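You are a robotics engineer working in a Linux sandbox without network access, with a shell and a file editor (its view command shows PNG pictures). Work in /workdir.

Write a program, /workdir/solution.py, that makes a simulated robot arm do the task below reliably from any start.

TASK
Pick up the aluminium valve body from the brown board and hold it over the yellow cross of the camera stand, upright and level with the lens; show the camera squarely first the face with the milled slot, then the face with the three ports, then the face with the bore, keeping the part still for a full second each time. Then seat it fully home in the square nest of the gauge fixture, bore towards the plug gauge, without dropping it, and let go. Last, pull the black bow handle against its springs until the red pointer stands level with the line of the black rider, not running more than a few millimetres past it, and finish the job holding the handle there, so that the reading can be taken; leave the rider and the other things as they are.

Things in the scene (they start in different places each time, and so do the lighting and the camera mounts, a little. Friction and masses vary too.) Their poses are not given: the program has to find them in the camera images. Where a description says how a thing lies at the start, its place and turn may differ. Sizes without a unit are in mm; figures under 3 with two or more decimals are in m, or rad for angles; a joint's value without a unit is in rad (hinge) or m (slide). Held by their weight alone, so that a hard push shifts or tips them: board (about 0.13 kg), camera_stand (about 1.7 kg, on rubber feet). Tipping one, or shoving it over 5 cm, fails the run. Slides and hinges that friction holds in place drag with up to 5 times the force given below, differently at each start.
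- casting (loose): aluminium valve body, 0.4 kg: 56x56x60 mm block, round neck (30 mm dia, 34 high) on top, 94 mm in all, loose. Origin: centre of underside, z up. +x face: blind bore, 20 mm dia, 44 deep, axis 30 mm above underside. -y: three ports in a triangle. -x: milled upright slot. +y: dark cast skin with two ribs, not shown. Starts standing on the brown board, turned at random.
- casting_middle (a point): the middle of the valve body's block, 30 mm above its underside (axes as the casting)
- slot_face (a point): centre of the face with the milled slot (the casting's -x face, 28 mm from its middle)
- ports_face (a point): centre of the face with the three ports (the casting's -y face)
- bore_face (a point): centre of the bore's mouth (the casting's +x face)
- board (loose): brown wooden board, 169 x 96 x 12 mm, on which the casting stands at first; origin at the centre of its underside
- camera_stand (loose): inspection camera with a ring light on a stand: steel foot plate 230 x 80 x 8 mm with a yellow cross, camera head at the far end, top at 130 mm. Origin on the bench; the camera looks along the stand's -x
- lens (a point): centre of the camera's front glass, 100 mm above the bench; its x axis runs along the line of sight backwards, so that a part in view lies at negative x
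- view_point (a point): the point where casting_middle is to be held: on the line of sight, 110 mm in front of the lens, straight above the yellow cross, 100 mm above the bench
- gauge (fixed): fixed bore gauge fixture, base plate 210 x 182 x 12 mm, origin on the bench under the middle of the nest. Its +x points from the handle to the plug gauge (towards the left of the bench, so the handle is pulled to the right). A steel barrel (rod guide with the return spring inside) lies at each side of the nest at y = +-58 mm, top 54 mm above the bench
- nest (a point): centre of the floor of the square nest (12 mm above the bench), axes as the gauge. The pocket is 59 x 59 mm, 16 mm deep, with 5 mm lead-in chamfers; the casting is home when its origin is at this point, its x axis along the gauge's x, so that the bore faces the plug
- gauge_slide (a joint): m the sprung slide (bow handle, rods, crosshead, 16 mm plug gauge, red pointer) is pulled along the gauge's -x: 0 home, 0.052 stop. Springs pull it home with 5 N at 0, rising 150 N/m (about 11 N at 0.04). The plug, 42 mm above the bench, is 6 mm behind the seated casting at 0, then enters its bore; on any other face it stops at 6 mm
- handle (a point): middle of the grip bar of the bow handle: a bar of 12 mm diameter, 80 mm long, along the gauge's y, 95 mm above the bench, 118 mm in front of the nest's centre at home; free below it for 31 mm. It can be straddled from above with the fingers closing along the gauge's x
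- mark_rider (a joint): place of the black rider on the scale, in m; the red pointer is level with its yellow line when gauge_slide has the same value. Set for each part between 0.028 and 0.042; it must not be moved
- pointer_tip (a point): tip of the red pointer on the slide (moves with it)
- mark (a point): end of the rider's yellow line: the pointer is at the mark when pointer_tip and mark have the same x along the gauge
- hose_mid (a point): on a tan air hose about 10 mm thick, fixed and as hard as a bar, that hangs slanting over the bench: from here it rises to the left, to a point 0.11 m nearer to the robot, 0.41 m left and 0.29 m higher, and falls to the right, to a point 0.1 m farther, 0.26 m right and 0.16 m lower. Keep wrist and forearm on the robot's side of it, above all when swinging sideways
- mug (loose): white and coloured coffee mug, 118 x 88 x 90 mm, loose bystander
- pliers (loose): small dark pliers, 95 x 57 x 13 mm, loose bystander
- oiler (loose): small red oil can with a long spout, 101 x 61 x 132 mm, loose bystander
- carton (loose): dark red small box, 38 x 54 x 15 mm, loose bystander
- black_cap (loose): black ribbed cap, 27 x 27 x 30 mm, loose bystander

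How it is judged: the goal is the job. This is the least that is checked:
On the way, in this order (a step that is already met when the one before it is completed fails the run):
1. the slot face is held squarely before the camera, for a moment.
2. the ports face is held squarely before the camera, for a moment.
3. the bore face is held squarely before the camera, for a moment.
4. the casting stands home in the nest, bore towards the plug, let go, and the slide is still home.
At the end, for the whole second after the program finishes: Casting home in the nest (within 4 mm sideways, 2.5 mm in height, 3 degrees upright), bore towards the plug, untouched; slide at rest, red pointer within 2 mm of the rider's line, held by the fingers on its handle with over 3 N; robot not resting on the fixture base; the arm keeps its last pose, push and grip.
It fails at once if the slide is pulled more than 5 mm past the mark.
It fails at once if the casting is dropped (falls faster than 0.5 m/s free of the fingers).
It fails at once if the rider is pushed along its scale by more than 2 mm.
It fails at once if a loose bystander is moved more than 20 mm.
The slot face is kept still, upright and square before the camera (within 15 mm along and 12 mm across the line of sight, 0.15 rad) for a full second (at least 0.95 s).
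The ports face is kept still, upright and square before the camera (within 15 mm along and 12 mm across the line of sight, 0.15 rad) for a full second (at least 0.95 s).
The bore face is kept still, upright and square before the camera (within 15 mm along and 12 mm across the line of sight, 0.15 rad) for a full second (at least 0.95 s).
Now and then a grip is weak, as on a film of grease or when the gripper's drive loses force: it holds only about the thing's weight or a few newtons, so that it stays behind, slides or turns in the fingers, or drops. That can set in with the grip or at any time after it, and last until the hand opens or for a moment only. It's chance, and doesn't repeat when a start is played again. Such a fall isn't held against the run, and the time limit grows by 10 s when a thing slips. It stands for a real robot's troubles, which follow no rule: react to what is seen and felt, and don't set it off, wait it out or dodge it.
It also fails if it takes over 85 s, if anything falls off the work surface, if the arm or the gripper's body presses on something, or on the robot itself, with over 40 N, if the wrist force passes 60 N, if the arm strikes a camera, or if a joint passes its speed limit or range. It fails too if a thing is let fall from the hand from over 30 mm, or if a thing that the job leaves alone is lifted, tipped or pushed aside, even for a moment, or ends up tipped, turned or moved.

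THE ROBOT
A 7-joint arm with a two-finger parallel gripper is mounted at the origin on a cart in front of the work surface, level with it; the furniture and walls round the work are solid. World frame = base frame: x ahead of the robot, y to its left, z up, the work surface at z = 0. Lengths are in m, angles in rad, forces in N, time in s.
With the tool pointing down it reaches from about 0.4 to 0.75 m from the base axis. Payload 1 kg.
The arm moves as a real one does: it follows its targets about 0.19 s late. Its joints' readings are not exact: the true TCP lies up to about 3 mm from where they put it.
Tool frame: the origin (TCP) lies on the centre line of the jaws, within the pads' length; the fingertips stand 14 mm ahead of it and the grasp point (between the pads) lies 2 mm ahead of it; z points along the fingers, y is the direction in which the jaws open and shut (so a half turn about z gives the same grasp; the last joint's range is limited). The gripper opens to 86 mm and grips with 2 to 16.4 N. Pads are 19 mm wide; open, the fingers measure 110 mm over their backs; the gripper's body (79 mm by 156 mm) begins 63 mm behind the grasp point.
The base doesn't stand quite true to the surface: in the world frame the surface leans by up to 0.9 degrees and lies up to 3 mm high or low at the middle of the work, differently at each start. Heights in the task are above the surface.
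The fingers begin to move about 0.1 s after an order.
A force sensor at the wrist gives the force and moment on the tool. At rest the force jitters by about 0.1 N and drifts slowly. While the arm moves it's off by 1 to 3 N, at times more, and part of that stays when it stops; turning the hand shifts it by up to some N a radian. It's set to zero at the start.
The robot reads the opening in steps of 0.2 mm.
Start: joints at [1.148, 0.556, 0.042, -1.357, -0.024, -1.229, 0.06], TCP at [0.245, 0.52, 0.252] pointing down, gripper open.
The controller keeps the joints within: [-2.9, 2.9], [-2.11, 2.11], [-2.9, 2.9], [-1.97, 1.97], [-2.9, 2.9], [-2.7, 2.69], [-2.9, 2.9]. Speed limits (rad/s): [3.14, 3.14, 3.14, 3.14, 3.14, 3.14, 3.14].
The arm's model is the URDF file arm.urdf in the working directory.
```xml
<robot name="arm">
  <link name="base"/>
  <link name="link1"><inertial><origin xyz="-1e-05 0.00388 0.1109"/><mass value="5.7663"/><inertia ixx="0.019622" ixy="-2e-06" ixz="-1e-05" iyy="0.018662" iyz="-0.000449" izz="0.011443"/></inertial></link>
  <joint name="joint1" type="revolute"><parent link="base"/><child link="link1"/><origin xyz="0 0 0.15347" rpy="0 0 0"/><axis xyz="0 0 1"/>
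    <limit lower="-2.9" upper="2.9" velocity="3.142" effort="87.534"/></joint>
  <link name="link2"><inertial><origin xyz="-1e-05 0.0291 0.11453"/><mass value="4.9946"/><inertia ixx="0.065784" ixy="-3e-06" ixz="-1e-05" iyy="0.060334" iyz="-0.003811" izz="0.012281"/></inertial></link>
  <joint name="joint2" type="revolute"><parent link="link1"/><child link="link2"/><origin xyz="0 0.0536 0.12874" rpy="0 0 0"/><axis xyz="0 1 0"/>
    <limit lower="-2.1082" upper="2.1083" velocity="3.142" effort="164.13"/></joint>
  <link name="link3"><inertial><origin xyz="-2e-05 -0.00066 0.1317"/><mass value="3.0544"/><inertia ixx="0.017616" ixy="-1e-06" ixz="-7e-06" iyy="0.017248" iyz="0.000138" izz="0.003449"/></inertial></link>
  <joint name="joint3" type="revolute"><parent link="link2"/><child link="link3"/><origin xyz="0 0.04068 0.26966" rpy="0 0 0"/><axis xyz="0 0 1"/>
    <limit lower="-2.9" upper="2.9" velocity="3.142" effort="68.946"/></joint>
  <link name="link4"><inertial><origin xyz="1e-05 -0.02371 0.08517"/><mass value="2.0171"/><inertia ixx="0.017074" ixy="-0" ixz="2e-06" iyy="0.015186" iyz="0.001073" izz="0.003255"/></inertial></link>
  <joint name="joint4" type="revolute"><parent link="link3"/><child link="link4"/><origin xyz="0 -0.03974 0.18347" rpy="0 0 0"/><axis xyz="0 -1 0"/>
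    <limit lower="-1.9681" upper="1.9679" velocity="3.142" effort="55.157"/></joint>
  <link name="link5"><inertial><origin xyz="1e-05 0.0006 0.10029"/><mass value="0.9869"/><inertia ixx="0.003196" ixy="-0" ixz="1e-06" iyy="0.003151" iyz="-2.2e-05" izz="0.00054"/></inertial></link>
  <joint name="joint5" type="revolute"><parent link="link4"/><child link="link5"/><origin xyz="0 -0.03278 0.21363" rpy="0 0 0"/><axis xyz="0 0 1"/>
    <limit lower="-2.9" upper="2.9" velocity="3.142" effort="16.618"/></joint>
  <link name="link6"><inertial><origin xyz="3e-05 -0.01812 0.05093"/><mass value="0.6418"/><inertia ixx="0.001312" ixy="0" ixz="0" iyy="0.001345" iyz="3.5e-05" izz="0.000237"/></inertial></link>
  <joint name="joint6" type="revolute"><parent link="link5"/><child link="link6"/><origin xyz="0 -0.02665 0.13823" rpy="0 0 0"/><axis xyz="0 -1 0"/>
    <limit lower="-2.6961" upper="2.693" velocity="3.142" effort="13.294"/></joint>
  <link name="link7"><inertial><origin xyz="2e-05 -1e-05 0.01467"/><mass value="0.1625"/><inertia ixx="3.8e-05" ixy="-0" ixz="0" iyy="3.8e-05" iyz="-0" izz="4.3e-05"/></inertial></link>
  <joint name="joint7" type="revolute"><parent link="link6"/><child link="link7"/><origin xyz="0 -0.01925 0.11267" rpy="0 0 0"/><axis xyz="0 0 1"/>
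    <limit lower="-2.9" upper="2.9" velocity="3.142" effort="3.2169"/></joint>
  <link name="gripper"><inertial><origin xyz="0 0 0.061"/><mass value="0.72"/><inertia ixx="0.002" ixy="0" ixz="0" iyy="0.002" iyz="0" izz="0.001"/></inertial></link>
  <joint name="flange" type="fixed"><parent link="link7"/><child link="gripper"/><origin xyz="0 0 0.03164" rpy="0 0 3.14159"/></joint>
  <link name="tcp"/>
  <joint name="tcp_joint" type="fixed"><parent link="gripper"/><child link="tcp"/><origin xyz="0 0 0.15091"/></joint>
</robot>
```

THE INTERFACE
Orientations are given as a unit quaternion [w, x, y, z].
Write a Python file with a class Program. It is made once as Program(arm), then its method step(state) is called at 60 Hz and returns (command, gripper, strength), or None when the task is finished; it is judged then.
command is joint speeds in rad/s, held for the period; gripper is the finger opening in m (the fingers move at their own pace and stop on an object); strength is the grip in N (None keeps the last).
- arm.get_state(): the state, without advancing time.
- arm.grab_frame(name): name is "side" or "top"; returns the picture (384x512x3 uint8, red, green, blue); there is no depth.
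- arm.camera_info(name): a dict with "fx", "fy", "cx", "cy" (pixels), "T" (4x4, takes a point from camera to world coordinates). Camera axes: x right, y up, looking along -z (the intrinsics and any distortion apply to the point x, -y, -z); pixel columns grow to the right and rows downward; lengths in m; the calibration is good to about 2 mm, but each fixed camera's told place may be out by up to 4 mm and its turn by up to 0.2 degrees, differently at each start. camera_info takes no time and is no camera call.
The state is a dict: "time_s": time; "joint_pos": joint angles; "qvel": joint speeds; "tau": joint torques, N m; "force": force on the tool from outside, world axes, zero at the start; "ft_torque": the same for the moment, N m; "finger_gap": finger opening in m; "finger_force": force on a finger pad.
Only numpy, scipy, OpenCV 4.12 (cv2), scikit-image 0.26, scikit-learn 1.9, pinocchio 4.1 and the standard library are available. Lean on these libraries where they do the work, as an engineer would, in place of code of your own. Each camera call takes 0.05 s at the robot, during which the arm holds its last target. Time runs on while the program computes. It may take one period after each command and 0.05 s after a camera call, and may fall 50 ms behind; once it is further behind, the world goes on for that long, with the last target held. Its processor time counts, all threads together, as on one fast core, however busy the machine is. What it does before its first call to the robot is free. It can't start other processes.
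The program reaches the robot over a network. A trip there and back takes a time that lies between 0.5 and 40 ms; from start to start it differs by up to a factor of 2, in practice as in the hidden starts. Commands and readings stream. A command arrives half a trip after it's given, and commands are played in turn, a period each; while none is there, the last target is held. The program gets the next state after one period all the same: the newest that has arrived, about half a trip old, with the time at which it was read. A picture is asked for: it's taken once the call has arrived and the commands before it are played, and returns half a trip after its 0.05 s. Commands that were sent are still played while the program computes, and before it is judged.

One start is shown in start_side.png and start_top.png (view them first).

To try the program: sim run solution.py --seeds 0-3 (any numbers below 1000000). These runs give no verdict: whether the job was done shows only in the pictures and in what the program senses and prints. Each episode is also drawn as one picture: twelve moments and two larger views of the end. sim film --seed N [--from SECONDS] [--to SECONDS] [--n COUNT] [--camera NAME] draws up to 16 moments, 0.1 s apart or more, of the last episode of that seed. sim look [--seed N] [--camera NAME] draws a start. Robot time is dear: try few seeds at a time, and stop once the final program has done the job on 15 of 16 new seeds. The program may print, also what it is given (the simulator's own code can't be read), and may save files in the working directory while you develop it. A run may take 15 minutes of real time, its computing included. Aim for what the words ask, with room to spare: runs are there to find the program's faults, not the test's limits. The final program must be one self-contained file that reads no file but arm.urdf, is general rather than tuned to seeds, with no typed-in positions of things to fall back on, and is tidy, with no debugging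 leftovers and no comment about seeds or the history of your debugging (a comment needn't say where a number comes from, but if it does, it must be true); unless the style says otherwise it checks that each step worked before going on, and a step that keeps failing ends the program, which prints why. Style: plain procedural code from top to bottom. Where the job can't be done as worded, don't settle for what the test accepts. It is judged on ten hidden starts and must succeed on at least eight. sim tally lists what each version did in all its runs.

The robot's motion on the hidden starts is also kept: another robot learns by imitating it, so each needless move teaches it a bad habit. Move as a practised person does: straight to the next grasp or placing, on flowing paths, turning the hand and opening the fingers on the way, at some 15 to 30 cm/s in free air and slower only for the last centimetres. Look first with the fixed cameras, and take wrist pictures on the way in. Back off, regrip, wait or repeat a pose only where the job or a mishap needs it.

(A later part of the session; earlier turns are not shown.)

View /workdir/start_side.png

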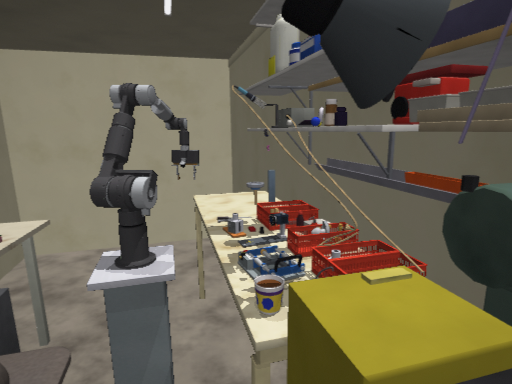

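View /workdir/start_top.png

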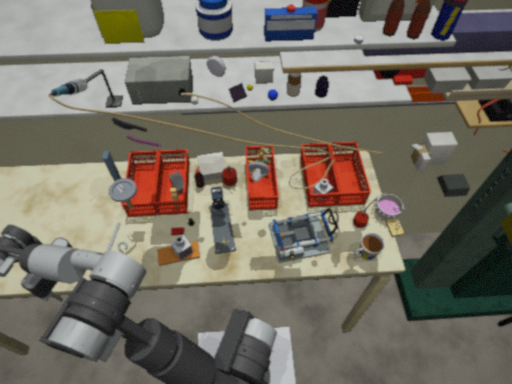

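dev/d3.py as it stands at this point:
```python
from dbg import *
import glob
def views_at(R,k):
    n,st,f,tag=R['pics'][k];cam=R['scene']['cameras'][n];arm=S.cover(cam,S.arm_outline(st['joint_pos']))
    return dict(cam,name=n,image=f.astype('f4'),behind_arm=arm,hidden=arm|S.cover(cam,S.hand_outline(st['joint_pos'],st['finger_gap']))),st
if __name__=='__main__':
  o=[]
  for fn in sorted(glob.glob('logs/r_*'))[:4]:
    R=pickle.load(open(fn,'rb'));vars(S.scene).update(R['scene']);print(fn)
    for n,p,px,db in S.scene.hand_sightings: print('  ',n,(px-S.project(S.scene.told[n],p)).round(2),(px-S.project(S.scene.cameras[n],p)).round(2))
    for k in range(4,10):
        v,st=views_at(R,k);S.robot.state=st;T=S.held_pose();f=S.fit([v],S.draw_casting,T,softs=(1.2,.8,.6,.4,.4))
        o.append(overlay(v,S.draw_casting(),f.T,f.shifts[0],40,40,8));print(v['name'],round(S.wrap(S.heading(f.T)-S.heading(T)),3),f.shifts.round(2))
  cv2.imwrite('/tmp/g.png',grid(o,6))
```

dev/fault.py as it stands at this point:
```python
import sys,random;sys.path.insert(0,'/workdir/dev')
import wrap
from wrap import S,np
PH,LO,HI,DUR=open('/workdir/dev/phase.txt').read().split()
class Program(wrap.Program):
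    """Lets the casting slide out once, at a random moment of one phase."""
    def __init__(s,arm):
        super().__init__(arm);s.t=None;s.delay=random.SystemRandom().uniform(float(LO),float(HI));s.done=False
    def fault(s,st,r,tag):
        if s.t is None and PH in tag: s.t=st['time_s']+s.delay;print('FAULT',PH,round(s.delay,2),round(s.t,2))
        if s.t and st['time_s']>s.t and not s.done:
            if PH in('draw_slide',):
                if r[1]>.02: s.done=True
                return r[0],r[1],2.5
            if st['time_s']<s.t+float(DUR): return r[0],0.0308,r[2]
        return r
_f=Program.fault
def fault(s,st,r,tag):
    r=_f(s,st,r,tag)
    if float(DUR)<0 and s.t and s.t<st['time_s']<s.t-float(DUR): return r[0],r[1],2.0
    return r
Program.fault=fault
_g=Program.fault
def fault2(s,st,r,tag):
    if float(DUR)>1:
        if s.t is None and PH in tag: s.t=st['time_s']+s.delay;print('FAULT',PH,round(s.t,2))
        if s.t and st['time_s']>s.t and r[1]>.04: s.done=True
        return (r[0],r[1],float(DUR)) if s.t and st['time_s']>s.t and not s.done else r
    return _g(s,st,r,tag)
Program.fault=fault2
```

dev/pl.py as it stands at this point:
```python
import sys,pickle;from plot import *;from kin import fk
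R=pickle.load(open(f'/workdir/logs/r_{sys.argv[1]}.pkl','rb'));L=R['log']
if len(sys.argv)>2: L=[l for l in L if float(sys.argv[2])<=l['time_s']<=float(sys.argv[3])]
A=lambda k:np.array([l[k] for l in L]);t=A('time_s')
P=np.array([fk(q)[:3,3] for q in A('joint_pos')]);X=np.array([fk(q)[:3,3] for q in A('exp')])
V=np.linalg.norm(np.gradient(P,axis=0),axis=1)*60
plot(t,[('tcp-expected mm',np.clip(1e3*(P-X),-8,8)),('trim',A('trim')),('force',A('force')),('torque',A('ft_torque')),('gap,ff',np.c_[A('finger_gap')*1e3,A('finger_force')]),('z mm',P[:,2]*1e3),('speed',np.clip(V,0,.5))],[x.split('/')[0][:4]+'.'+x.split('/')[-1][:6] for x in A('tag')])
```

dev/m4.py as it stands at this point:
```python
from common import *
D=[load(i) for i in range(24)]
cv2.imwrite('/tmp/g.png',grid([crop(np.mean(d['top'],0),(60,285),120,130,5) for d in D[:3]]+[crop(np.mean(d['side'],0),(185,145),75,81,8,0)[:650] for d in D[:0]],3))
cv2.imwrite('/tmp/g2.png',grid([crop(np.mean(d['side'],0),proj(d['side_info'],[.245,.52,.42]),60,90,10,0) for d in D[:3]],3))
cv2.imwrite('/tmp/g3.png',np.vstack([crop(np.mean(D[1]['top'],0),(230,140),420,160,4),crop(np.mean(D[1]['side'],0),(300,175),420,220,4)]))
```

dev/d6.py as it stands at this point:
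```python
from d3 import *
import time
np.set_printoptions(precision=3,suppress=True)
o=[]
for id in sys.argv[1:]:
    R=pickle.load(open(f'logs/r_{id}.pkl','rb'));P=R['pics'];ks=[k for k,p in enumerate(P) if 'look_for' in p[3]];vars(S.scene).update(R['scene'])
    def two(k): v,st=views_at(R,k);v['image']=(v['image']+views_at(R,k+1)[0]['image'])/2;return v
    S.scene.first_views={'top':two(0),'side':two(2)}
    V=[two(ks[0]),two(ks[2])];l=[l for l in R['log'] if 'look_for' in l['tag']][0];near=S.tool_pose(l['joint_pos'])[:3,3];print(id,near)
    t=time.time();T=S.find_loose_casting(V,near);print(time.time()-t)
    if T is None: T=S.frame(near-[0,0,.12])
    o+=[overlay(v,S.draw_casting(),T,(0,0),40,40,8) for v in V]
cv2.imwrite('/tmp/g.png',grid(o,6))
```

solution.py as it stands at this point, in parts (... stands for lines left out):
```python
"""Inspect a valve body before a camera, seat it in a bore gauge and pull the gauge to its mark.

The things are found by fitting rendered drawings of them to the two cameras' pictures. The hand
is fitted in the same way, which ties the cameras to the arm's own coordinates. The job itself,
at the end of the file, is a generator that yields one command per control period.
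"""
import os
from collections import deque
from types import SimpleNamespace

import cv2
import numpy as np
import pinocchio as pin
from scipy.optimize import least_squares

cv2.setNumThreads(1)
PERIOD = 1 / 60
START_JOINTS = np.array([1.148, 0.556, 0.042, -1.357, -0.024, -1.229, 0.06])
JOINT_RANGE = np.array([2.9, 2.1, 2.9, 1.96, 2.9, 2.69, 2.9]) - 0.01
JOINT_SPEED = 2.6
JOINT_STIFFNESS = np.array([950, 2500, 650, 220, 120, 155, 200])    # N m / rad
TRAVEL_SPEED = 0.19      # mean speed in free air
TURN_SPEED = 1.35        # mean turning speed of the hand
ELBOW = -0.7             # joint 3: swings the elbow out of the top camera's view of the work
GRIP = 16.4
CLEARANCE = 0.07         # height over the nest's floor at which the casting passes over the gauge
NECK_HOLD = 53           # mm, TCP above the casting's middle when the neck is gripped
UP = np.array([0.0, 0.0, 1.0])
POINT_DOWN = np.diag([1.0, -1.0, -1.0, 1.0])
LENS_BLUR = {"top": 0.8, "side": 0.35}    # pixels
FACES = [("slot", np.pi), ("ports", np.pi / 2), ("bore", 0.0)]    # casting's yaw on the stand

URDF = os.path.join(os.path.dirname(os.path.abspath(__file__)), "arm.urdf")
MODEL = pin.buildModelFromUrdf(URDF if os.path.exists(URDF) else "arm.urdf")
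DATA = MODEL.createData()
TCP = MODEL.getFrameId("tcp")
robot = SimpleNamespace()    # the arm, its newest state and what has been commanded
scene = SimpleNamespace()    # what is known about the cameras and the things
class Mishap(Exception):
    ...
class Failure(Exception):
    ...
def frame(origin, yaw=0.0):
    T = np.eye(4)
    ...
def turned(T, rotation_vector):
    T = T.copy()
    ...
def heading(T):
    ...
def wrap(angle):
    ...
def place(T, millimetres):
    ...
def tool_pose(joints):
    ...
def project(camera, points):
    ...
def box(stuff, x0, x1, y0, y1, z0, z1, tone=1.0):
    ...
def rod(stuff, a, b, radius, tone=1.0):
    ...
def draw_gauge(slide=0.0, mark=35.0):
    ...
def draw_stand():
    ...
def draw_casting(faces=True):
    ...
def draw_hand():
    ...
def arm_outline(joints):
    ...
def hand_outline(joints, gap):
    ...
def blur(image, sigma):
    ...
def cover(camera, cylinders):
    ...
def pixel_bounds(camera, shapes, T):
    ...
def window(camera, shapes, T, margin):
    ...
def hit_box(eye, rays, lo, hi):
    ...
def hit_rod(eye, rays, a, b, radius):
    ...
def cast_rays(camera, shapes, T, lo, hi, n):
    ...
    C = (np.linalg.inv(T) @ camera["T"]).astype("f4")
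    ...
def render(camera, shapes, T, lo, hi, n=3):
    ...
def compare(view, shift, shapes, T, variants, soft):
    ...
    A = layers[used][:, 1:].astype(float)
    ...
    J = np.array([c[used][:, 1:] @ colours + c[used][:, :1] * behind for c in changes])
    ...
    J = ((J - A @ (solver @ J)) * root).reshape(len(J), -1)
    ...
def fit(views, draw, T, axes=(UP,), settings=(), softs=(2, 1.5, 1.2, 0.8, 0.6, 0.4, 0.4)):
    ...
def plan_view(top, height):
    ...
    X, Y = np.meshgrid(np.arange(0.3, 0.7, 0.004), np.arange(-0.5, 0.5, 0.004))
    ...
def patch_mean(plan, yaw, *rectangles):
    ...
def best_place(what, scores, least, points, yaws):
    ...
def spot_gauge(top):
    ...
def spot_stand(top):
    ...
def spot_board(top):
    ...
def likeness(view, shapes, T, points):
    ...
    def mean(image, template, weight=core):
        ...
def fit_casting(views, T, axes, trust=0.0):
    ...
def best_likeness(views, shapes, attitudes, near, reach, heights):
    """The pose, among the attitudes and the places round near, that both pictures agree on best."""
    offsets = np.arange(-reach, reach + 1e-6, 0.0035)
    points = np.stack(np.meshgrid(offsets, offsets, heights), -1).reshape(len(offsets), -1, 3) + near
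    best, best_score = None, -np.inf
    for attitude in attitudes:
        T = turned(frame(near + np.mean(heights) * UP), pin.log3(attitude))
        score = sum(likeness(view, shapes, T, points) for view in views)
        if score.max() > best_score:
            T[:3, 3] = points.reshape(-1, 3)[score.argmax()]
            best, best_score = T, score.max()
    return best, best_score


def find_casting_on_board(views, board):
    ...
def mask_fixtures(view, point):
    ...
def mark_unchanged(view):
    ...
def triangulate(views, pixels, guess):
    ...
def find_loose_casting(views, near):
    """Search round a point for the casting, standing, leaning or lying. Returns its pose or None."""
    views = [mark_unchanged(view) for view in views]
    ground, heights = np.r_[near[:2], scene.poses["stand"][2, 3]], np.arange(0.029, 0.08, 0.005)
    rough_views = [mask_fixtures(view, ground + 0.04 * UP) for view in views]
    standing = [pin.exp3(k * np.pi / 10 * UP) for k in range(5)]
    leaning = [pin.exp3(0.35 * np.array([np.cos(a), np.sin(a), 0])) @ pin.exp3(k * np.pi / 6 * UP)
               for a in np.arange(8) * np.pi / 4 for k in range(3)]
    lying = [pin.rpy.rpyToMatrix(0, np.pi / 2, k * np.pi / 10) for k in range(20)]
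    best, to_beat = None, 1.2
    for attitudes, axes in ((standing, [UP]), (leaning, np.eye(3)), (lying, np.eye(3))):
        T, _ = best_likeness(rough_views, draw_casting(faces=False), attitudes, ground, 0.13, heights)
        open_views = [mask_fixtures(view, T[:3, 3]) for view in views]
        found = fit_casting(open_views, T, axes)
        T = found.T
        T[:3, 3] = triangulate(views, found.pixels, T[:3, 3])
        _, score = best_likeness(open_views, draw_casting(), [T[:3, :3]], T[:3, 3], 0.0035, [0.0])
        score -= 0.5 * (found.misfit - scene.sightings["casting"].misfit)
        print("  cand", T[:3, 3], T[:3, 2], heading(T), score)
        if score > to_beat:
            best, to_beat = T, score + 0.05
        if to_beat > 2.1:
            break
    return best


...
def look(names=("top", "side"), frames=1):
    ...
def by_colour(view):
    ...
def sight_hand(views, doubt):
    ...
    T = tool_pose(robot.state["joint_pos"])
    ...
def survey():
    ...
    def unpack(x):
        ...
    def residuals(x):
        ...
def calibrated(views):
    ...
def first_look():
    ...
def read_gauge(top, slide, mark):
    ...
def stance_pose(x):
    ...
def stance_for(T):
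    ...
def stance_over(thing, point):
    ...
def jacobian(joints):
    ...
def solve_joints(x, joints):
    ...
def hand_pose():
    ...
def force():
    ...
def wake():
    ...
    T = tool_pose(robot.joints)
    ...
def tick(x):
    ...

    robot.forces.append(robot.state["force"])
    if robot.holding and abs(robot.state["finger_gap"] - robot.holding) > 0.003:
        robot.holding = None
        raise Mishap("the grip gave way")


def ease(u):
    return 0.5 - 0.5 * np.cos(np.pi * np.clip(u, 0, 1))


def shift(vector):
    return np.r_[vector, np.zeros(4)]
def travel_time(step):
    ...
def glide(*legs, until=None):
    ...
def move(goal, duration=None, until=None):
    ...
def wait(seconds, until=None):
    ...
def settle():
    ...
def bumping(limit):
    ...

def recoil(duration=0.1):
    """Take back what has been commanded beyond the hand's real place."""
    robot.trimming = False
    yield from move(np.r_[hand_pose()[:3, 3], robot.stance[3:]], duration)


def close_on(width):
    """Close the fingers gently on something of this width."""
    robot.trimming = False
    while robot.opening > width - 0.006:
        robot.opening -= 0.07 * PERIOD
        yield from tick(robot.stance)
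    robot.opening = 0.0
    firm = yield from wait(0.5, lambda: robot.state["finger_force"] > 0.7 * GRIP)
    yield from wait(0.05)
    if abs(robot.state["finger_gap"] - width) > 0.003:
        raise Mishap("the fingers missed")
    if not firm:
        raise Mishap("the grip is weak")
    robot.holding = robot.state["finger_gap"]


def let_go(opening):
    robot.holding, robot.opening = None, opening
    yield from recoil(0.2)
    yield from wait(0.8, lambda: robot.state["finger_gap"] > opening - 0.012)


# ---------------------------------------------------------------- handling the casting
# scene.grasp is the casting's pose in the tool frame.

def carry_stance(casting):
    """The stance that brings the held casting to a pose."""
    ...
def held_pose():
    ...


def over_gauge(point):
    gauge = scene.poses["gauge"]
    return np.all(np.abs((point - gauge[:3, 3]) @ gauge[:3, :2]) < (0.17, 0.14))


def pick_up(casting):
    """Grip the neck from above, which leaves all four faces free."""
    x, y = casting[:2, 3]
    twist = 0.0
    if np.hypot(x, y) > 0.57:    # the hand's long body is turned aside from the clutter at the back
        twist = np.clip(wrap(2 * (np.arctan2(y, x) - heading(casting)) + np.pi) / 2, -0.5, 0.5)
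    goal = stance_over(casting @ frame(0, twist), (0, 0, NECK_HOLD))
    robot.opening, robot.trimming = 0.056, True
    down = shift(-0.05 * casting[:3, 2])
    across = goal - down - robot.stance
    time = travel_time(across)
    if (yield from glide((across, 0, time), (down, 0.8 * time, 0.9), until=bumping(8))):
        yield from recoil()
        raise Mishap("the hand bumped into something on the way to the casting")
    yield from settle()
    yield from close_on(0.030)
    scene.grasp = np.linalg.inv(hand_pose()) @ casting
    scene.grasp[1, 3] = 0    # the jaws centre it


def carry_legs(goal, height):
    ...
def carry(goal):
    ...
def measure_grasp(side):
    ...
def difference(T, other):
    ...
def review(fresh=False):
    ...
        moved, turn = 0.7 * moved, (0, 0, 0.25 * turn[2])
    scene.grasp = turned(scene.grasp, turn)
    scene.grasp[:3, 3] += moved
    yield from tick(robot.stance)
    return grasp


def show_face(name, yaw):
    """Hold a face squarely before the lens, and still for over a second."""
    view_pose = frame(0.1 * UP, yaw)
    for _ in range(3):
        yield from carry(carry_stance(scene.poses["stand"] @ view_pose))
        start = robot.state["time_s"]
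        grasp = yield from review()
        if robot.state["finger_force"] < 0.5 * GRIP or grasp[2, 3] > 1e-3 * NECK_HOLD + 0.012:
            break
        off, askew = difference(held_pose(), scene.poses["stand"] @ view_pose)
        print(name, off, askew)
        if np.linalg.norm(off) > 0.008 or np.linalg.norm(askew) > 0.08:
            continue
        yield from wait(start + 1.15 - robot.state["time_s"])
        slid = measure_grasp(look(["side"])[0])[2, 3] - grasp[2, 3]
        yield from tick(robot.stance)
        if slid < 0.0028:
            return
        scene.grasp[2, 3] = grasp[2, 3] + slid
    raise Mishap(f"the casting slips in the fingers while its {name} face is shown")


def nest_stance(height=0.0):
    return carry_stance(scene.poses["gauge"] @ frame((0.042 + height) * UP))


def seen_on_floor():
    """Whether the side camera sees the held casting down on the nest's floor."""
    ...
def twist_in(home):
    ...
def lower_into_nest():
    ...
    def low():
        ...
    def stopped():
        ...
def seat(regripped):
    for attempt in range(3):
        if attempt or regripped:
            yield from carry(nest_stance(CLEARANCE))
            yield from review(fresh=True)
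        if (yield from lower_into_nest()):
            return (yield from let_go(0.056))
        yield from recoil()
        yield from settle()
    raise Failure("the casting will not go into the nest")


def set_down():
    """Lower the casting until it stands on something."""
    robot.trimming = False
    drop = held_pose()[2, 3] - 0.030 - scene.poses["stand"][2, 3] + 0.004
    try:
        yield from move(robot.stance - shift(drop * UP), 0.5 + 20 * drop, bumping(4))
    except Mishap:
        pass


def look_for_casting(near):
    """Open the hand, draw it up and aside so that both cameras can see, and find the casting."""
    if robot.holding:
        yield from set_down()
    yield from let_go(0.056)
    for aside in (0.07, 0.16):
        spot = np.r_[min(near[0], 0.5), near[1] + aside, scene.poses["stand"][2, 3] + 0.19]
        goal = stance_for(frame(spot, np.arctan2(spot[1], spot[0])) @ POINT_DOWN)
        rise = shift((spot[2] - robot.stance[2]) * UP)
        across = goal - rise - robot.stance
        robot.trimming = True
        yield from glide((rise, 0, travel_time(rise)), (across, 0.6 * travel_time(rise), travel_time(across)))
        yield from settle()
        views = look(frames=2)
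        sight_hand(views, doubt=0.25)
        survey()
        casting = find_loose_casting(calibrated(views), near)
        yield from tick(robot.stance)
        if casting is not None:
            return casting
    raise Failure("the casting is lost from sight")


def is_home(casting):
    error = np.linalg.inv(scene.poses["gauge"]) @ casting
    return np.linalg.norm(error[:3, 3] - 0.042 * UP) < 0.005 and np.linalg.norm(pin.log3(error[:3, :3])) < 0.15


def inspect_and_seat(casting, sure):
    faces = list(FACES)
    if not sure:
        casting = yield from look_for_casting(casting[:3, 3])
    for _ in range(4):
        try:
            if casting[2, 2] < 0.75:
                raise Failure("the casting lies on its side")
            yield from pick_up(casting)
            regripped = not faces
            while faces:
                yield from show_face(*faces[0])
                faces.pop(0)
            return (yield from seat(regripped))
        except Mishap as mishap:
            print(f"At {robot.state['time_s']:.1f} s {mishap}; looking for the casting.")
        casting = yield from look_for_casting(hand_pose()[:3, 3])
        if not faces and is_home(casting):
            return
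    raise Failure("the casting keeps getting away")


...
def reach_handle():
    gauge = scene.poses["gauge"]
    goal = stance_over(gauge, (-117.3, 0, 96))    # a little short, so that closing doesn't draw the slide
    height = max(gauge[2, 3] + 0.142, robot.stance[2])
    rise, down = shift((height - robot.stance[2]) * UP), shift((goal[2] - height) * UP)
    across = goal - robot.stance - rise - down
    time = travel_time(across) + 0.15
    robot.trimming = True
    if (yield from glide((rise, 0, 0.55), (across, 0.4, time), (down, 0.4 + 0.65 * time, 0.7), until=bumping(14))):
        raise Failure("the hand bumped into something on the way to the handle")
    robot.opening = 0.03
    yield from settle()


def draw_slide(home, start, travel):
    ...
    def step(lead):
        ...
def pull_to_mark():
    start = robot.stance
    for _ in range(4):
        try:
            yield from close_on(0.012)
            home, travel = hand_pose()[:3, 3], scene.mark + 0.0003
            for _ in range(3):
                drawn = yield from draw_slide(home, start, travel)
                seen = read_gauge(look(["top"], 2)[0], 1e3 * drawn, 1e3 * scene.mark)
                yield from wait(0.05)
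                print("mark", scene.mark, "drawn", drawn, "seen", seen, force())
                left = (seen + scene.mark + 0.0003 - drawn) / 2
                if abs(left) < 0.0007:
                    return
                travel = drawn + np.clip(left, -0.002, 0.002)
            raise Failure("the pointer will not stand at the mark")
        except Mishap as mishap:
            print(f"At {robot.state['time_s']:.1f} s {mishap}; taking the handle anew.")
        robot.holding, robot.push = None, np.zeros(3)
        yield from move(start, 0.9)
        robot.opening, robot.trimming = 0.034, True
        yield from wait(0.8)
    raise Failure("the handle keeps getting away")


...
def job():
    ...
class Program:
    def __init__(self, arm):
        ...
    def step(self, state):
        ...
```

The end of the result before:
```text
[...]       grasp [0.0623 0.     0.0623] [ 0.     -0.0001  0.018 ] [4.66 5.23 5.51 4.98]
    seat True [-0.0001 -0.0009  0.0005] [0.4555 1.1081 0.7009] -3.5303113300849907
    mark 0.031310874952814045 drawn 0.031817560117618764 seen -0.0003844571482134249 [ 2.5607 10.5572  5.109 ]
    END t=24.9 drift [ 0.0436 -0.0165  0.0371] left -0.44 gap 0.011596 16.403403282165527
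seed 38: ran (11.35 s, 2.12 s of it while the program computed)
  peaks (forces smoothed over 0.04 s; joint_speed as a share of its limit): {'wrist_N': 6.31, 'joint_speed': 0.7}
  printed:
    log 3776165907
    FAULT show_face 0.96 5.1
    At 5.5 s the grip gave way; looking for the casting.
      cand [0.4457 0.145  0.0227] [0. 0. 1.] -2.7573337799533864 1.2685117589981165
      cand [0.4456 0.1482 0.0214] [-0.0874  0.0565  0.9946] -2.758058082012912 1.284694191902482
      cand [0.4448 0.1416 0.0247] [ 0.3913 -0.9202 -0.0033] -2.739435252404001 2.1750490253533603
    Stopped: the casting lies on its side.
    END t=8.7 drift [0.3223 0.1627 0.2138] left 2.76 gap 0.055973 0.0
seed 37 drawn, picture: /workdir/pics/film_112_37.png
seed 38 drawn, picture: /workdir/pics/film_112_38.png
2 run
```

```bash
cd /workdir/dev && export OMP_NUM_THREADS=1 OPENBLAS_NUM_THREADS=1 && python pl.py 3717136127 5 19; cd ..; cat > dev/d11.py <<'E'
from d3 import *
R=pickle.load(open(f'logs/r_{sys.argv[1]}.pkl','rb'));vars(S.scene).update(R['scene']);o=[]
for k,p in enumerate(R['pics']):
    if k>=4 and (k==4 or p[0]!=R['pics'][k-1][0] or p[1]['time_s']!=R['pics'][k-1][1]['time_s']):
        v,st=views_at(R,k);x=crop(v['image'],S.project(v,S.scene.poses['stand'][:3,3]+[0,0,.07]),90,90,3);cv2.putText(x,'%.1f'%st['time_s'],(3,15),0,.5,(0,0,255));o.append(x)
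cv2.imwrite('/tmp/g.png',grid(o,7))
E
python dev/d11.py 3717136127
```

View /tmp/p.png

View /tmp/g.png

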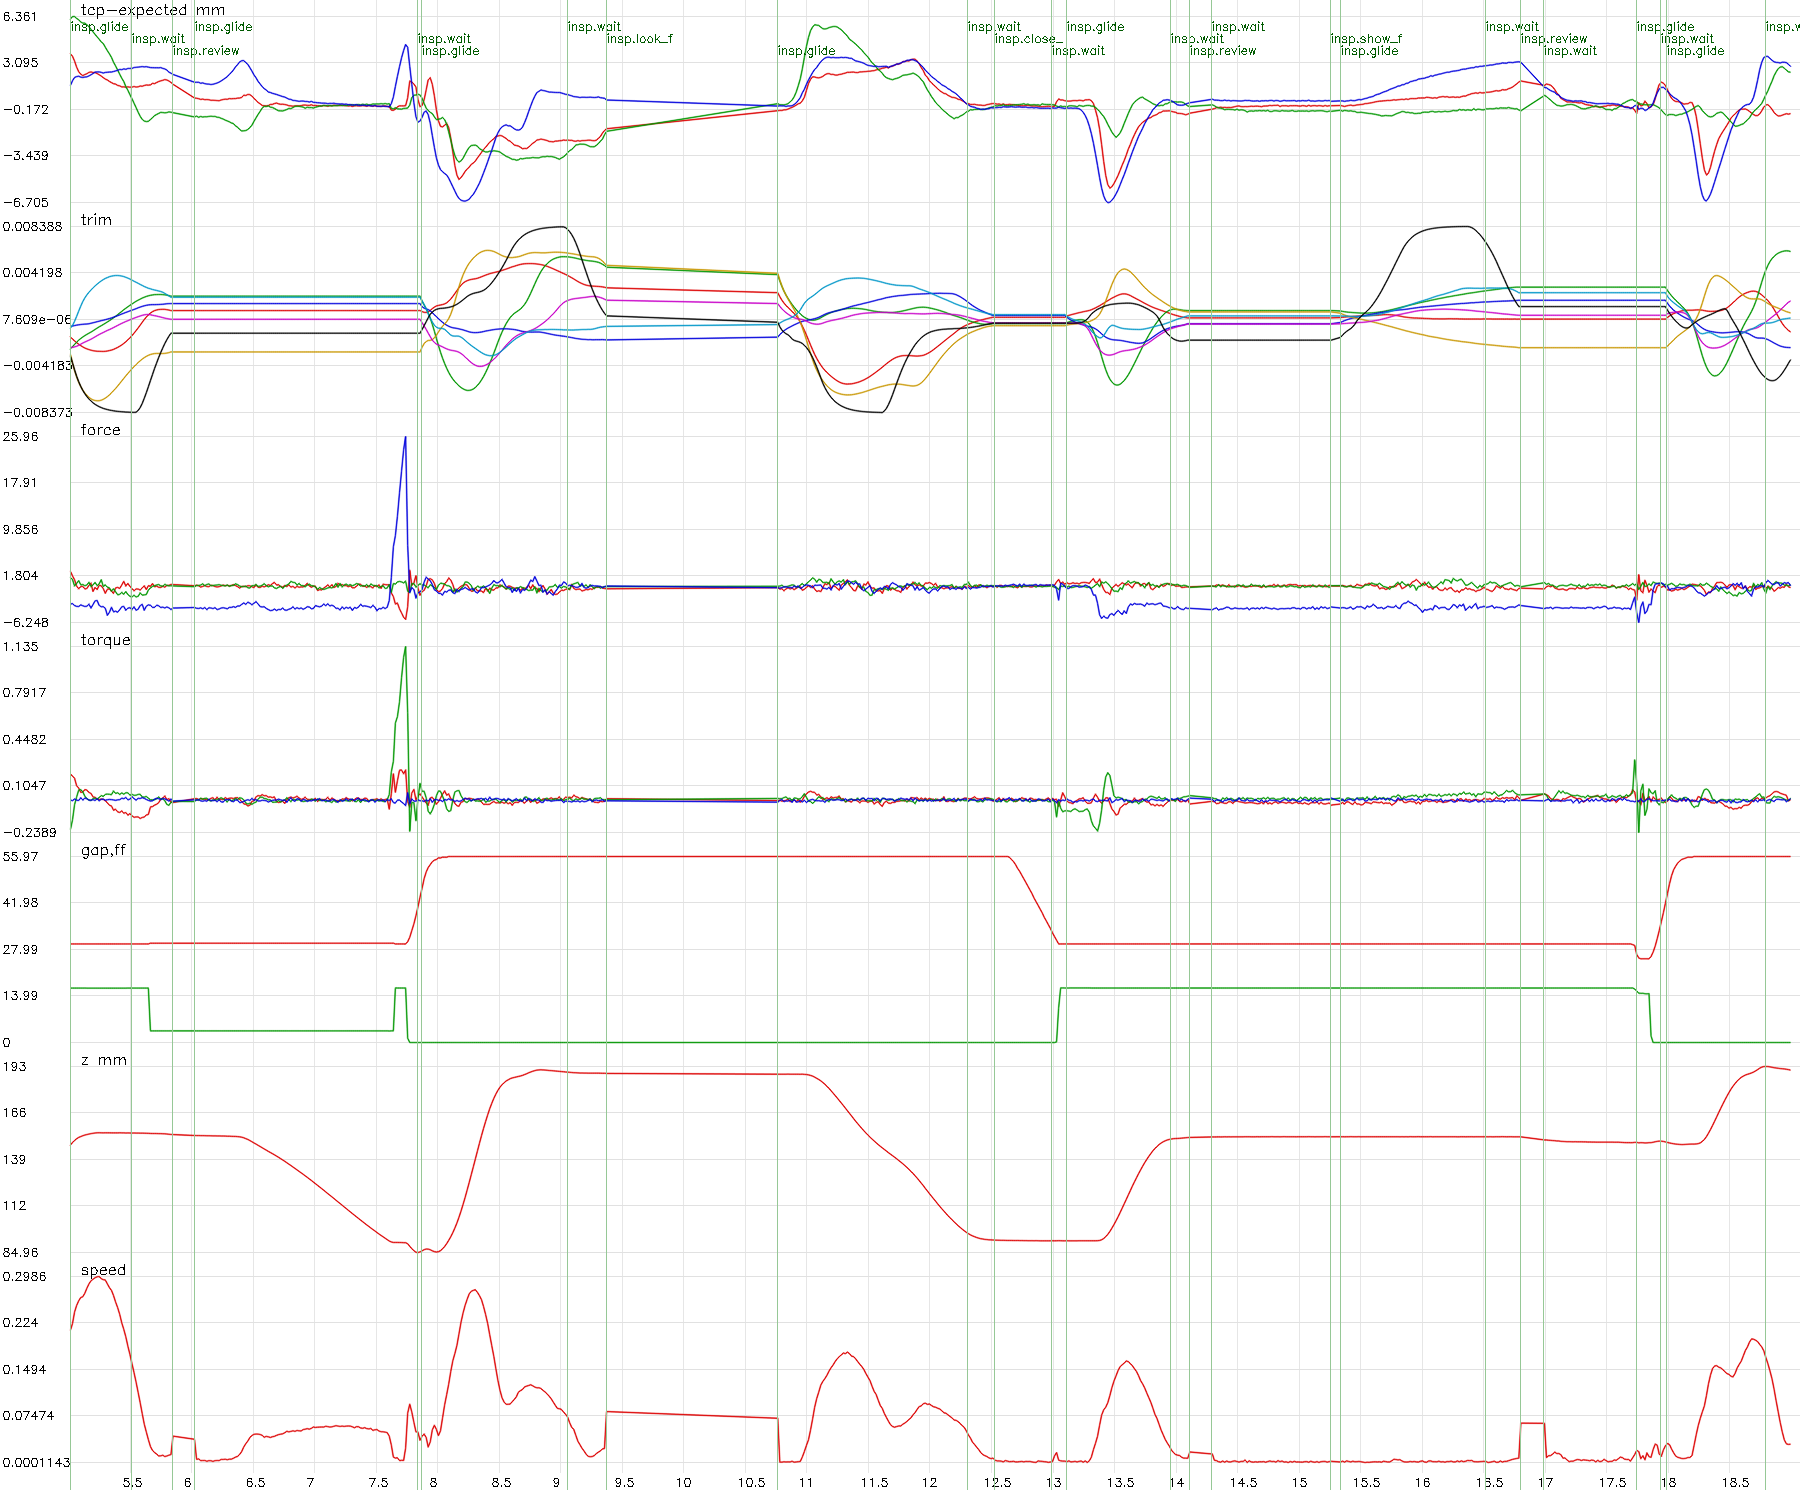

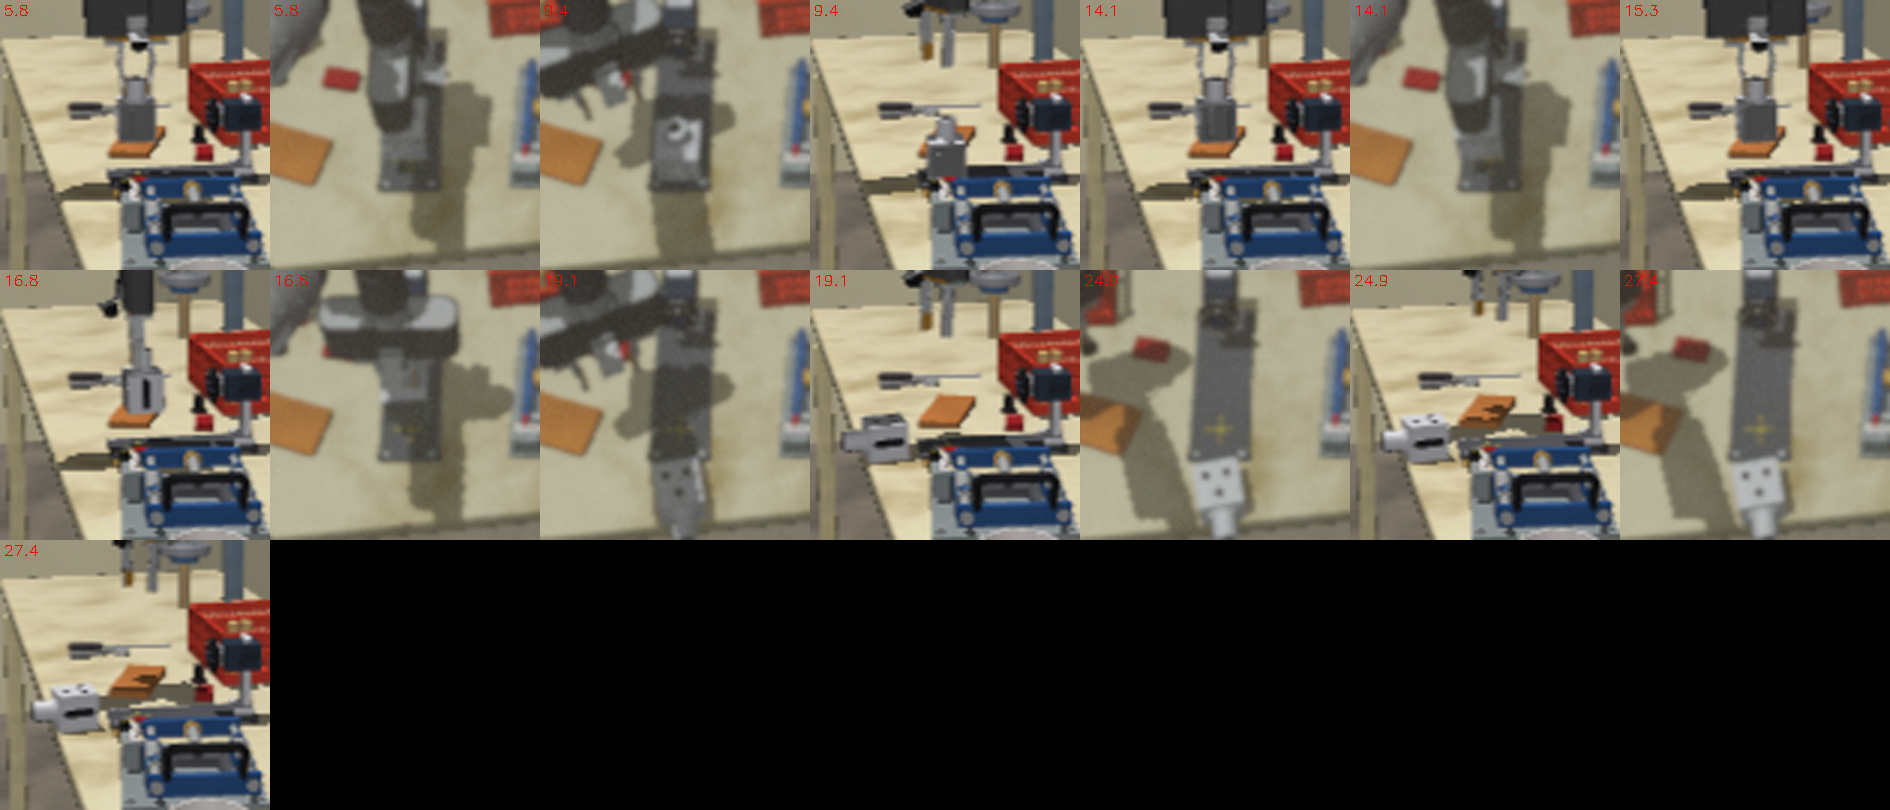

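```bash
cd /workdir && export OMP_NUM_THREADS=1 OPENBLAS_NUM_THREADS=1 && python - <<'E'
s=open('solution.py').read()
def between(a,b,new):
    global s
    i=s.index(a);j=s.index(b,i);s=s[:i]+new+s[j:]
def sub(a,b):
    global s
    assert a in s,a
    s=s.replace(a,b)

between("def close_on(width):","def let_go(",'''def close_on(width):
    """Close the fingers gently on something of this width; if they feel weak, take it anew."""
    robot.trimming = False
    for _ in range(3):
        while robot.opening > width - 0.006:
            robot.opening -= 0.07 * PERIOD
            yield from tick(robot.stance)
        robot.opening = 0.0
        firm = yield from wait(0.5, lambda: robot.state["finger_force"] > 0.7 * GRIP)
        yield from wait(0.05)
        if abs(robot.state["finger_gap"] - width) > 0.003:
            raise Mishap("the fingers missed")
        if firm:
            robot.holding = robot.state["finger_gap"]
            return
        report("the grip is weak; opening and closing again")
        robot.opening = width + 0.022
        yield from wait(0.4)
    raise Mishap("the grip stays weak")


''')
sub('''def ease(u):''','''def report(event):
    print(f"At {robot.state['time_s']:.1f} s {event}.")


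def ease(u):''')
sub('''print(f"At {robot.state['time_s']:.1f} s {mishap}; looking for the casting.")''','''report(f"{mishap}; looking for the casting")''')
sub('''print(f"At {robot.state['time_s']:.1f} s {mishap}; taking the handle anew.")''','''report(f"{mishap}; taking the handle anew")''')
sub('''def pick_up(casting):''','''def grip_neck(casting):
    yield from settle()
    yield from close_on(0.030)
    scene.grasp = np.linalg.inv(hand_pose()) @ casting
    scene.grasp[1, 3] = 0    # the jaws centre it


def pick_up(casting):''')
sub('''way to the casting")
    yield from settle()
    yield from close_on(0.030)
    scene.grasp = np.linalg.inv(hand_pose()) @ casting
    scene.grasp[1, 3] = 0    # the jaws centre it
''','''way to the casting")
    yield from grip_neck(casting)
''')
between("def set_down():","def is_home(",'''def look_for_casting(near):
    """Open the hand, draw it up and aside so that both cameras can see, and find the casting."""
    if robot.holding:
        with suppress(Mishap):
            yield from set_down()
    yield from let_go(OPEN)
    best, best_score = None, 1.2
    for aside in (0.07, 0.2):
        spot = np.r_[min(near[0], 0.48), near[1] + aside, scene.poses["stand"][2, 3] + 0.19]
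        goal = stance_for(frame(spot, np.arctan2(spot[1], spot[0])) @ POINT_DOWN)
        rise = shift((spot[2] - robot.stance[2]) * UP)
        across = goal - rise - robot.stance
        robot.trimming = True
        yield from glide((rise, 0, travel_time(rise)), (across, 0.6 * travel_time(rise), travel_time(across)))
        yield from settle()
        views = look(frames=2)
        sight_hand(views, doubt=0.25)
        survey()
        casting, score = find_loose_casting(calibrated(views), near)
        yield from tick(robot.stance)
        if score > best_score:
            best, best_score = casting, score
            if score > 1.85 or is_home(casting):
                break
    if best is None:
        raise Failure("the casting is lost from sight")
    return best


''')
between("def show_face(name, yaw):","def nest_stance(",'''def set_down():
    """Lower the casting until it stands on something."""
    robot.trimming, touching = False, bumping(4)
    height = held_pose()[2, 3] - 0.030 - scene.poses["stand"][2, 3]
    quick = max(height - 0.014, 0)
    if not (yield from move(robot.stance - shift(quick * UP), 0.8, touching)):
        yield from move(robot.stance - shift((height - quick + 0.005) * UP), 1.4, touching)


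def regrip():
    """Stand the casting on the camera stand's plate, which lies below it, and grip it afresh."""
    report("the casting sits badly in the fingers; standing it down to grip it anew")
    yield from set_down()
    casting = frame(np.r_[held_pose()[:2, 3], scene.poses["stand"][2, 3] + 0.038], heading(held_pose()))
    yield from let_go(OPEN)
    robot.trimming = True
    yield from move(stance_over(casting, (0, 0, NECK_HOLD)))
    yield from grip_neck(casting)


def show_face(name, yaw):
    """Hold a face squarely before the lens, and still for over a second."""
    view_pose = frame(0.1 * UP, yaw)
    for _ in range(5):
        yield from carry(carry_stance(scene.poses["stand"] @ view_pose))
        start = robot.state["time_s"]
        grasp = yield from review()
        aside, _, below = 1e3 * grasp[:3, 3]
        if robot.state["finger_force"] < 0.5 * GRIP or below > NECK_HOLD + 10 or abs(aside) > 7:
            yield from regrip()
            continue
        off, askew = difference(held_pose(), scene.poses["stand"] @ view_pose)
        print(name, off, askew)
        if np.linalg.norm(off) > 0.008 or np.linalg.norm(askew) > 0.08:
            continue
        yield from wait(start + 1.15 - robot.state["time_s"])
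        slid = measure_grasp(look(["side"])[0])[2, 3] - grasp[2, 3]
        yield from tick(robot.stance)
        if slid < 0.0028:
            return
        report(f"the casting has slid in the fingers; showing the {name} face again")
        scene.grasp[2, 3] = grasp[2, 3] + slid
    raise Failure(f"the {name} face can't be held still before the camera")


''')
sub('''Returns its pose or None."""
    views = [mark''','''Returns a pose and its score."""
    views = [mark''')
sub("best, to_beat = None, 1.2\n","best, best_score = None, -np.inf\n")
sub('''        if score > to_beat:
            best, to_beat = T, score + 0.05
        if to_beat > 2.1:
            break
    return best
''','''        if score > best_score + 0.05:
            best, best_score = T, score
        if best_score > 2.05:
            break
    return best, best_score
''')
sub("from collections import deque\n","from collections import deque\nfrom contextlib import suppress\n")
sub("GRIP = 16.4\n","GRIP = 16.4\nOPEN = 0.056             # finger opening that goes easily over the neck and the handle\n")
sub("robot.opening, robot.trimming = 0.056, True","robot.opening, robot.trimming = OPEN, True")
sub("let_go(0.056)","let_go(OPEN)")
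sub("-117.3, 0, 96","-117.5, 0, 96")
open('solution.py','w').write(s)
E
sed -i 's/T=S.find_loose_casting(V,near)/T,_=S.find_loose_casting(V,near)/' dev/d6.py
echo "show_face 0.5 6 3.5" > dev/phase.txt;  sim run dev/fault.py --seeds 35-36 | grep -v  -e '^    \(slot\|ports\|bore\)';  echo "show_face 2 7 0.2" > dev/phase.txt;  sim run dev/fault.py --seeds 40-41 | grep -v  -e '^    \(slot\|ports\|bore\)'; echo "pick_up/grip_neck 0 0.01 3.0" > dev/phase.txt;  sim run dev/fault.py --seeds 42 | grep -v  -e '^    \(slot\|ports\|bore\)'
```

```text
seed 35: ran (27.07 s, 1.12 s of it while the program computed)
  peaks (forces smoothed over 0.04 s; joint_speed as a share of its limit): {'wrist_N': 9.87, 'joint_speed': 0.77}
  printed:
    log 3912355515
    FAULT show_face 6.25
      grasp [0.0675 0.     4.742 ] [ 0.     -0.      0.0514] [5.38 5.82 6.01 6.24]
      grasp [0.1692 0.     0.2303] [-0.     -0.     -0.0006] [5.41 5.89 6.1  6.32]
      grasp [ 6.7914  0.     -0.1537] [ 0.0028  0.1049 -0.0254] [5.19 5.99 5.66 5.75]
    At 8.7 s the casting sits badly in the fingers; standing it down to grip it anew.
      grasp [ 3.0211  0.     -0.023 ] [-0.0001  0.0152  0.0011] [5.22 5.97 5.69 5.78]
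      grasp [ 1.1454  0.     -0.023 ] [ 0.0002  0.0204 -0.0076] [5.3  5.94 5.72 5.81]
      grasp [ 0.0737  0.     -0.4776] [0.     0.     0.0091] [5.16 5.77 6.27 5.48]
      grasp [0.0121 0.     0.0625] [-0.     -0.0001 -0.0113] [5.08 5.68 6.15 5.41]
    seat True [ 0.0009  0.0003 -0.0003] [ 2.3834  2.8239 -0.1212] -4.178957722488391
    mark 0.0273186206749726 drawn 0.02776317799180041 seen -0.0001266437769758717 [2.4082 9.1983 2.6249]
    END t=24.4 drift [ 0.0475  0.0094 -0.006 ] left -0.16 gap 0.011596 16.400820314884186
seed 36: ran (27.76 s, 1.12 s of it while the program computed)
  peaks (forces smoothed over 0.04 s; joint_speed as a share of its limit): {'wrist_N': 11.66, 'joint_speed': 0.72}
  printed:
    log 3912355654
    FAULT show_face 6.08
      grasp [ 0.2835  0.     -2.0418] [ 0.     -0.0001  0.0477] [5.03 5.39 5.6  5.82]
      grasp [ 0.2306  0.     -0.8765] [0.     0.0002 0.0369] [5.07 5.55 5.7  5.94]
      grasp [1.7427 0.     0.625 ] [-0.0003  0.0122 -0.0582] [5.39 5.81 5.77 5.84]
    At 8.8 s the casting sits badly in the fingers; standing it down to grip it anew.
      grasp [ 0.7656  0.     -1.6359] [-0.0002 -0.0014 -0.0455] [5.4  5.87 5.8  5.85]
      grasp [ 0.4039  0.     -0.371 ] [-0.      0.005  -0.0111] [5.35 5.83 5.78 5.82]
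      grasp [-0.023   0.      0.3248] [-0.      0.0001  0.0149] [5.34 5.87 6.03 5.6 ]
      grasp [-0.0017  0.      0.1541] [ 0.     -0.      0.0107] [5.27 5.86 5.87 5.56]
    seat True [-0.0001 -0.001  -0.002 ] [-1.2217  0.7097  0.2564] -4.072411466792622
    mark 0.029912158778504228 drawn 0.030537363499155683 seen 0.0003503461204681706 [ 0.206  10.1571  6.0717]
    END t=25.1 drift [ 0.0136 -0.0199  0.0043] left 0.22 gap 0.011596 16.41229435801506
seed 35 drawn, picture: /workdir/pics/film_114_35.png
seed 36 drawn, picture: /workdir/pics/film_114_36.png
2 run
seed 40: ran (32.12 s, 2.36 s of it while the program computed)
  peaks (forces smoothed over 0.04 s; joint_speed as a share of its limit): {'wrist_N': 10.53, 'joint_speed': 0.78}
  printed:
    log 3962252736
    FAULT show_face 3.37 7.59
      grasp [0.164 0.    7.342] [-0.      0.     -0.0051] [5.19 5.59 5.79 5.98]
      grasp [0.725  0.     0.4595] [-0.      0.0001  0.0238] [5.35 5.76 5.95 6.14]
    At 8.0 s the grip gave way; looking for the casting.
      cand [0.3981 0.0919 0.0372] [0. 0. 1.] 2.8898845739145855 1.8710503684575808
      cand [0.3917 0.0904 0.0324] [0.2308 0.098  0.9681] 3.0422051628687417 1.68226203018336
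      cand [0.3982 0.0892 0.0324] [ 0.3368  0.9261 -0.1703] 1.3335815814814125 0.9551769021837475
      grasp [ 1.6339  0.     -2.2051] [ 0.      0.0076 -0.0705] [5.32 5.93 5.8  5.81]
      grasp [ 0.9833  0.     -0.9358] [ 0.0001  0.0149 -0.0389] [5.35 5.9  5.82 5.86]
      grasp [ 0.0319  0.     -0.146 ] [-0.      0.0001 -0.0426] [5.13 5.74 6.12 5.47]
      grasp [0.019  0.     0.1494] [ 0.0001  0.     -0.0388] [5.17 5.73 6.06 5.46]
    seat True [ 0.0009 -0.0009 -0.0003] [ 1.0088 -0.594   0.1871] -3.8546999083848124
    mark 0.030422109110020124 drawn 0.031058474915406673 seen -0.0022991752796708695 [1.4878 9.7599 3.3094]
    mark 0.030422109110020124 drawn 0.029723861107997067 seen -0.0006863095225139056 [1.7596 7.8549 5.9203]
    END t=29.4 drift [-0.0117 -0.0182 -0.0192] left -0.48 gap 0.011596 16.40184849500656
seed 41: ran (28.47 s, 1.56 s of it while the program computed)
  peaks (forces smoothed over 0.04 s; joint_speed as a share of its limit): {'wrist_N': 12.43, 'joint_speed': 0.72}
  printed:
    log 3962270091
    FAULT show_face 3.65 7.89
      grasp [ 2.3727  0.     -0.1404] [ 0.0001  0.0283 -0.0095] [4.96 5.31 5.49 5.54]
      grasp [1.4537 0.     0.5215] [ 0.0001  0.0158 -0.0039] [4.92 5.24 5.45 5.52]
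    At 8.3 s the grip gave way; looking for the casting.
      cand [0.3791 0.0741 0.0361] [0. 0. 1.] 2.453068505173613 2.4857228953732653
      grasp [1.5321 0.     0.4769] [-0.0001  0.0024  0.0197] [5.14 5.75 5.6  5.7 ]
      grasp [-1.3831  0.     -0.0754] [ 0.0001  0.0001 -0.0565] [5.17 5.74 5.63 5.66]
      grasp [-0.0977  0.      0.4311] [ 0.     -0.      0.0079] [5.03 5.62 5.76 5.31]
      grasp [-0.0969  0.      0.0574] [-0.     -0.      0.0137] [4.91 5.57 5.84 5.23]
    seat True [-0.     -0.0007 -0.0009] [-0.7485  0.5996  0.3525] -4.142796112150708
    mark 0.04038725935902997 drawn 0.0409322281439095 seen -7.282304291344133e-05 [-2.9413 11.1913  4.6501]
    END t=25.8 drift [-0.0235 -0.019   0.0118] left 0.51 gap 0.011596 16.404909789562225
seed 40 drawn, picture: /workdir/pics/film_116_40.png
seed 41 drawn, picture: /workdir/pics/film_116_41.png
2 run
seed 42: ran (22.86 s, 0.95 s of it while the program computed)
  peaks (forces smoothed over 0.04 s; joint_speed as a share of its limit): {'wrist_N': 11.73, 'joint_speed': 0.79}
  printed:
    log 4029294751
    FAULT pick_up/grip_neck 3.44
      grasp [0.242  0.     1.0523] [-0.    -0.     0.003] [5.18 5.59 5.8  5.81]
      grasp [0.7137 0.     0.144 ] [ 0.     -0.0002 -0.06  ] [5.22 5.61 5.8  5.83]
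      grasp [1.5666 0.     0.4411] [-0.0002  0.0062  0.015 ] [5.15 5.8  5.64 5.78]
      grasp [-0.46    0.      0.1567] [-0.      0.006  -0.0229] [5.19 5.81 5.65 5.75]
      grasp [0.4231 0.     0.014 ] [ 0.     -0.     -0.0019] [5.18 5.82 5.78 5.53]
      grasp [ 0.3278  0.     -0.0067] [ 0.      0.     -0.0004] [5.16 5.81 5.76 5.47]
    seat True [0.001  0.0003 0.0002] [2.6315 2.2461 0.2557] -4.167219313568407
    mark 0.03575740458219877 drawn 0.03614695375086701 seen -0.0005442545186267865 [ 1.102  10.4274  4.8308]
    END t=20.2 drift [ 0.0027 -0.0032  0.0136] left -0.61 gap 0.011596 16.39919087290764
seed 42 drawn, picture: /workdir/pics/film_117_42.png
1 run
```

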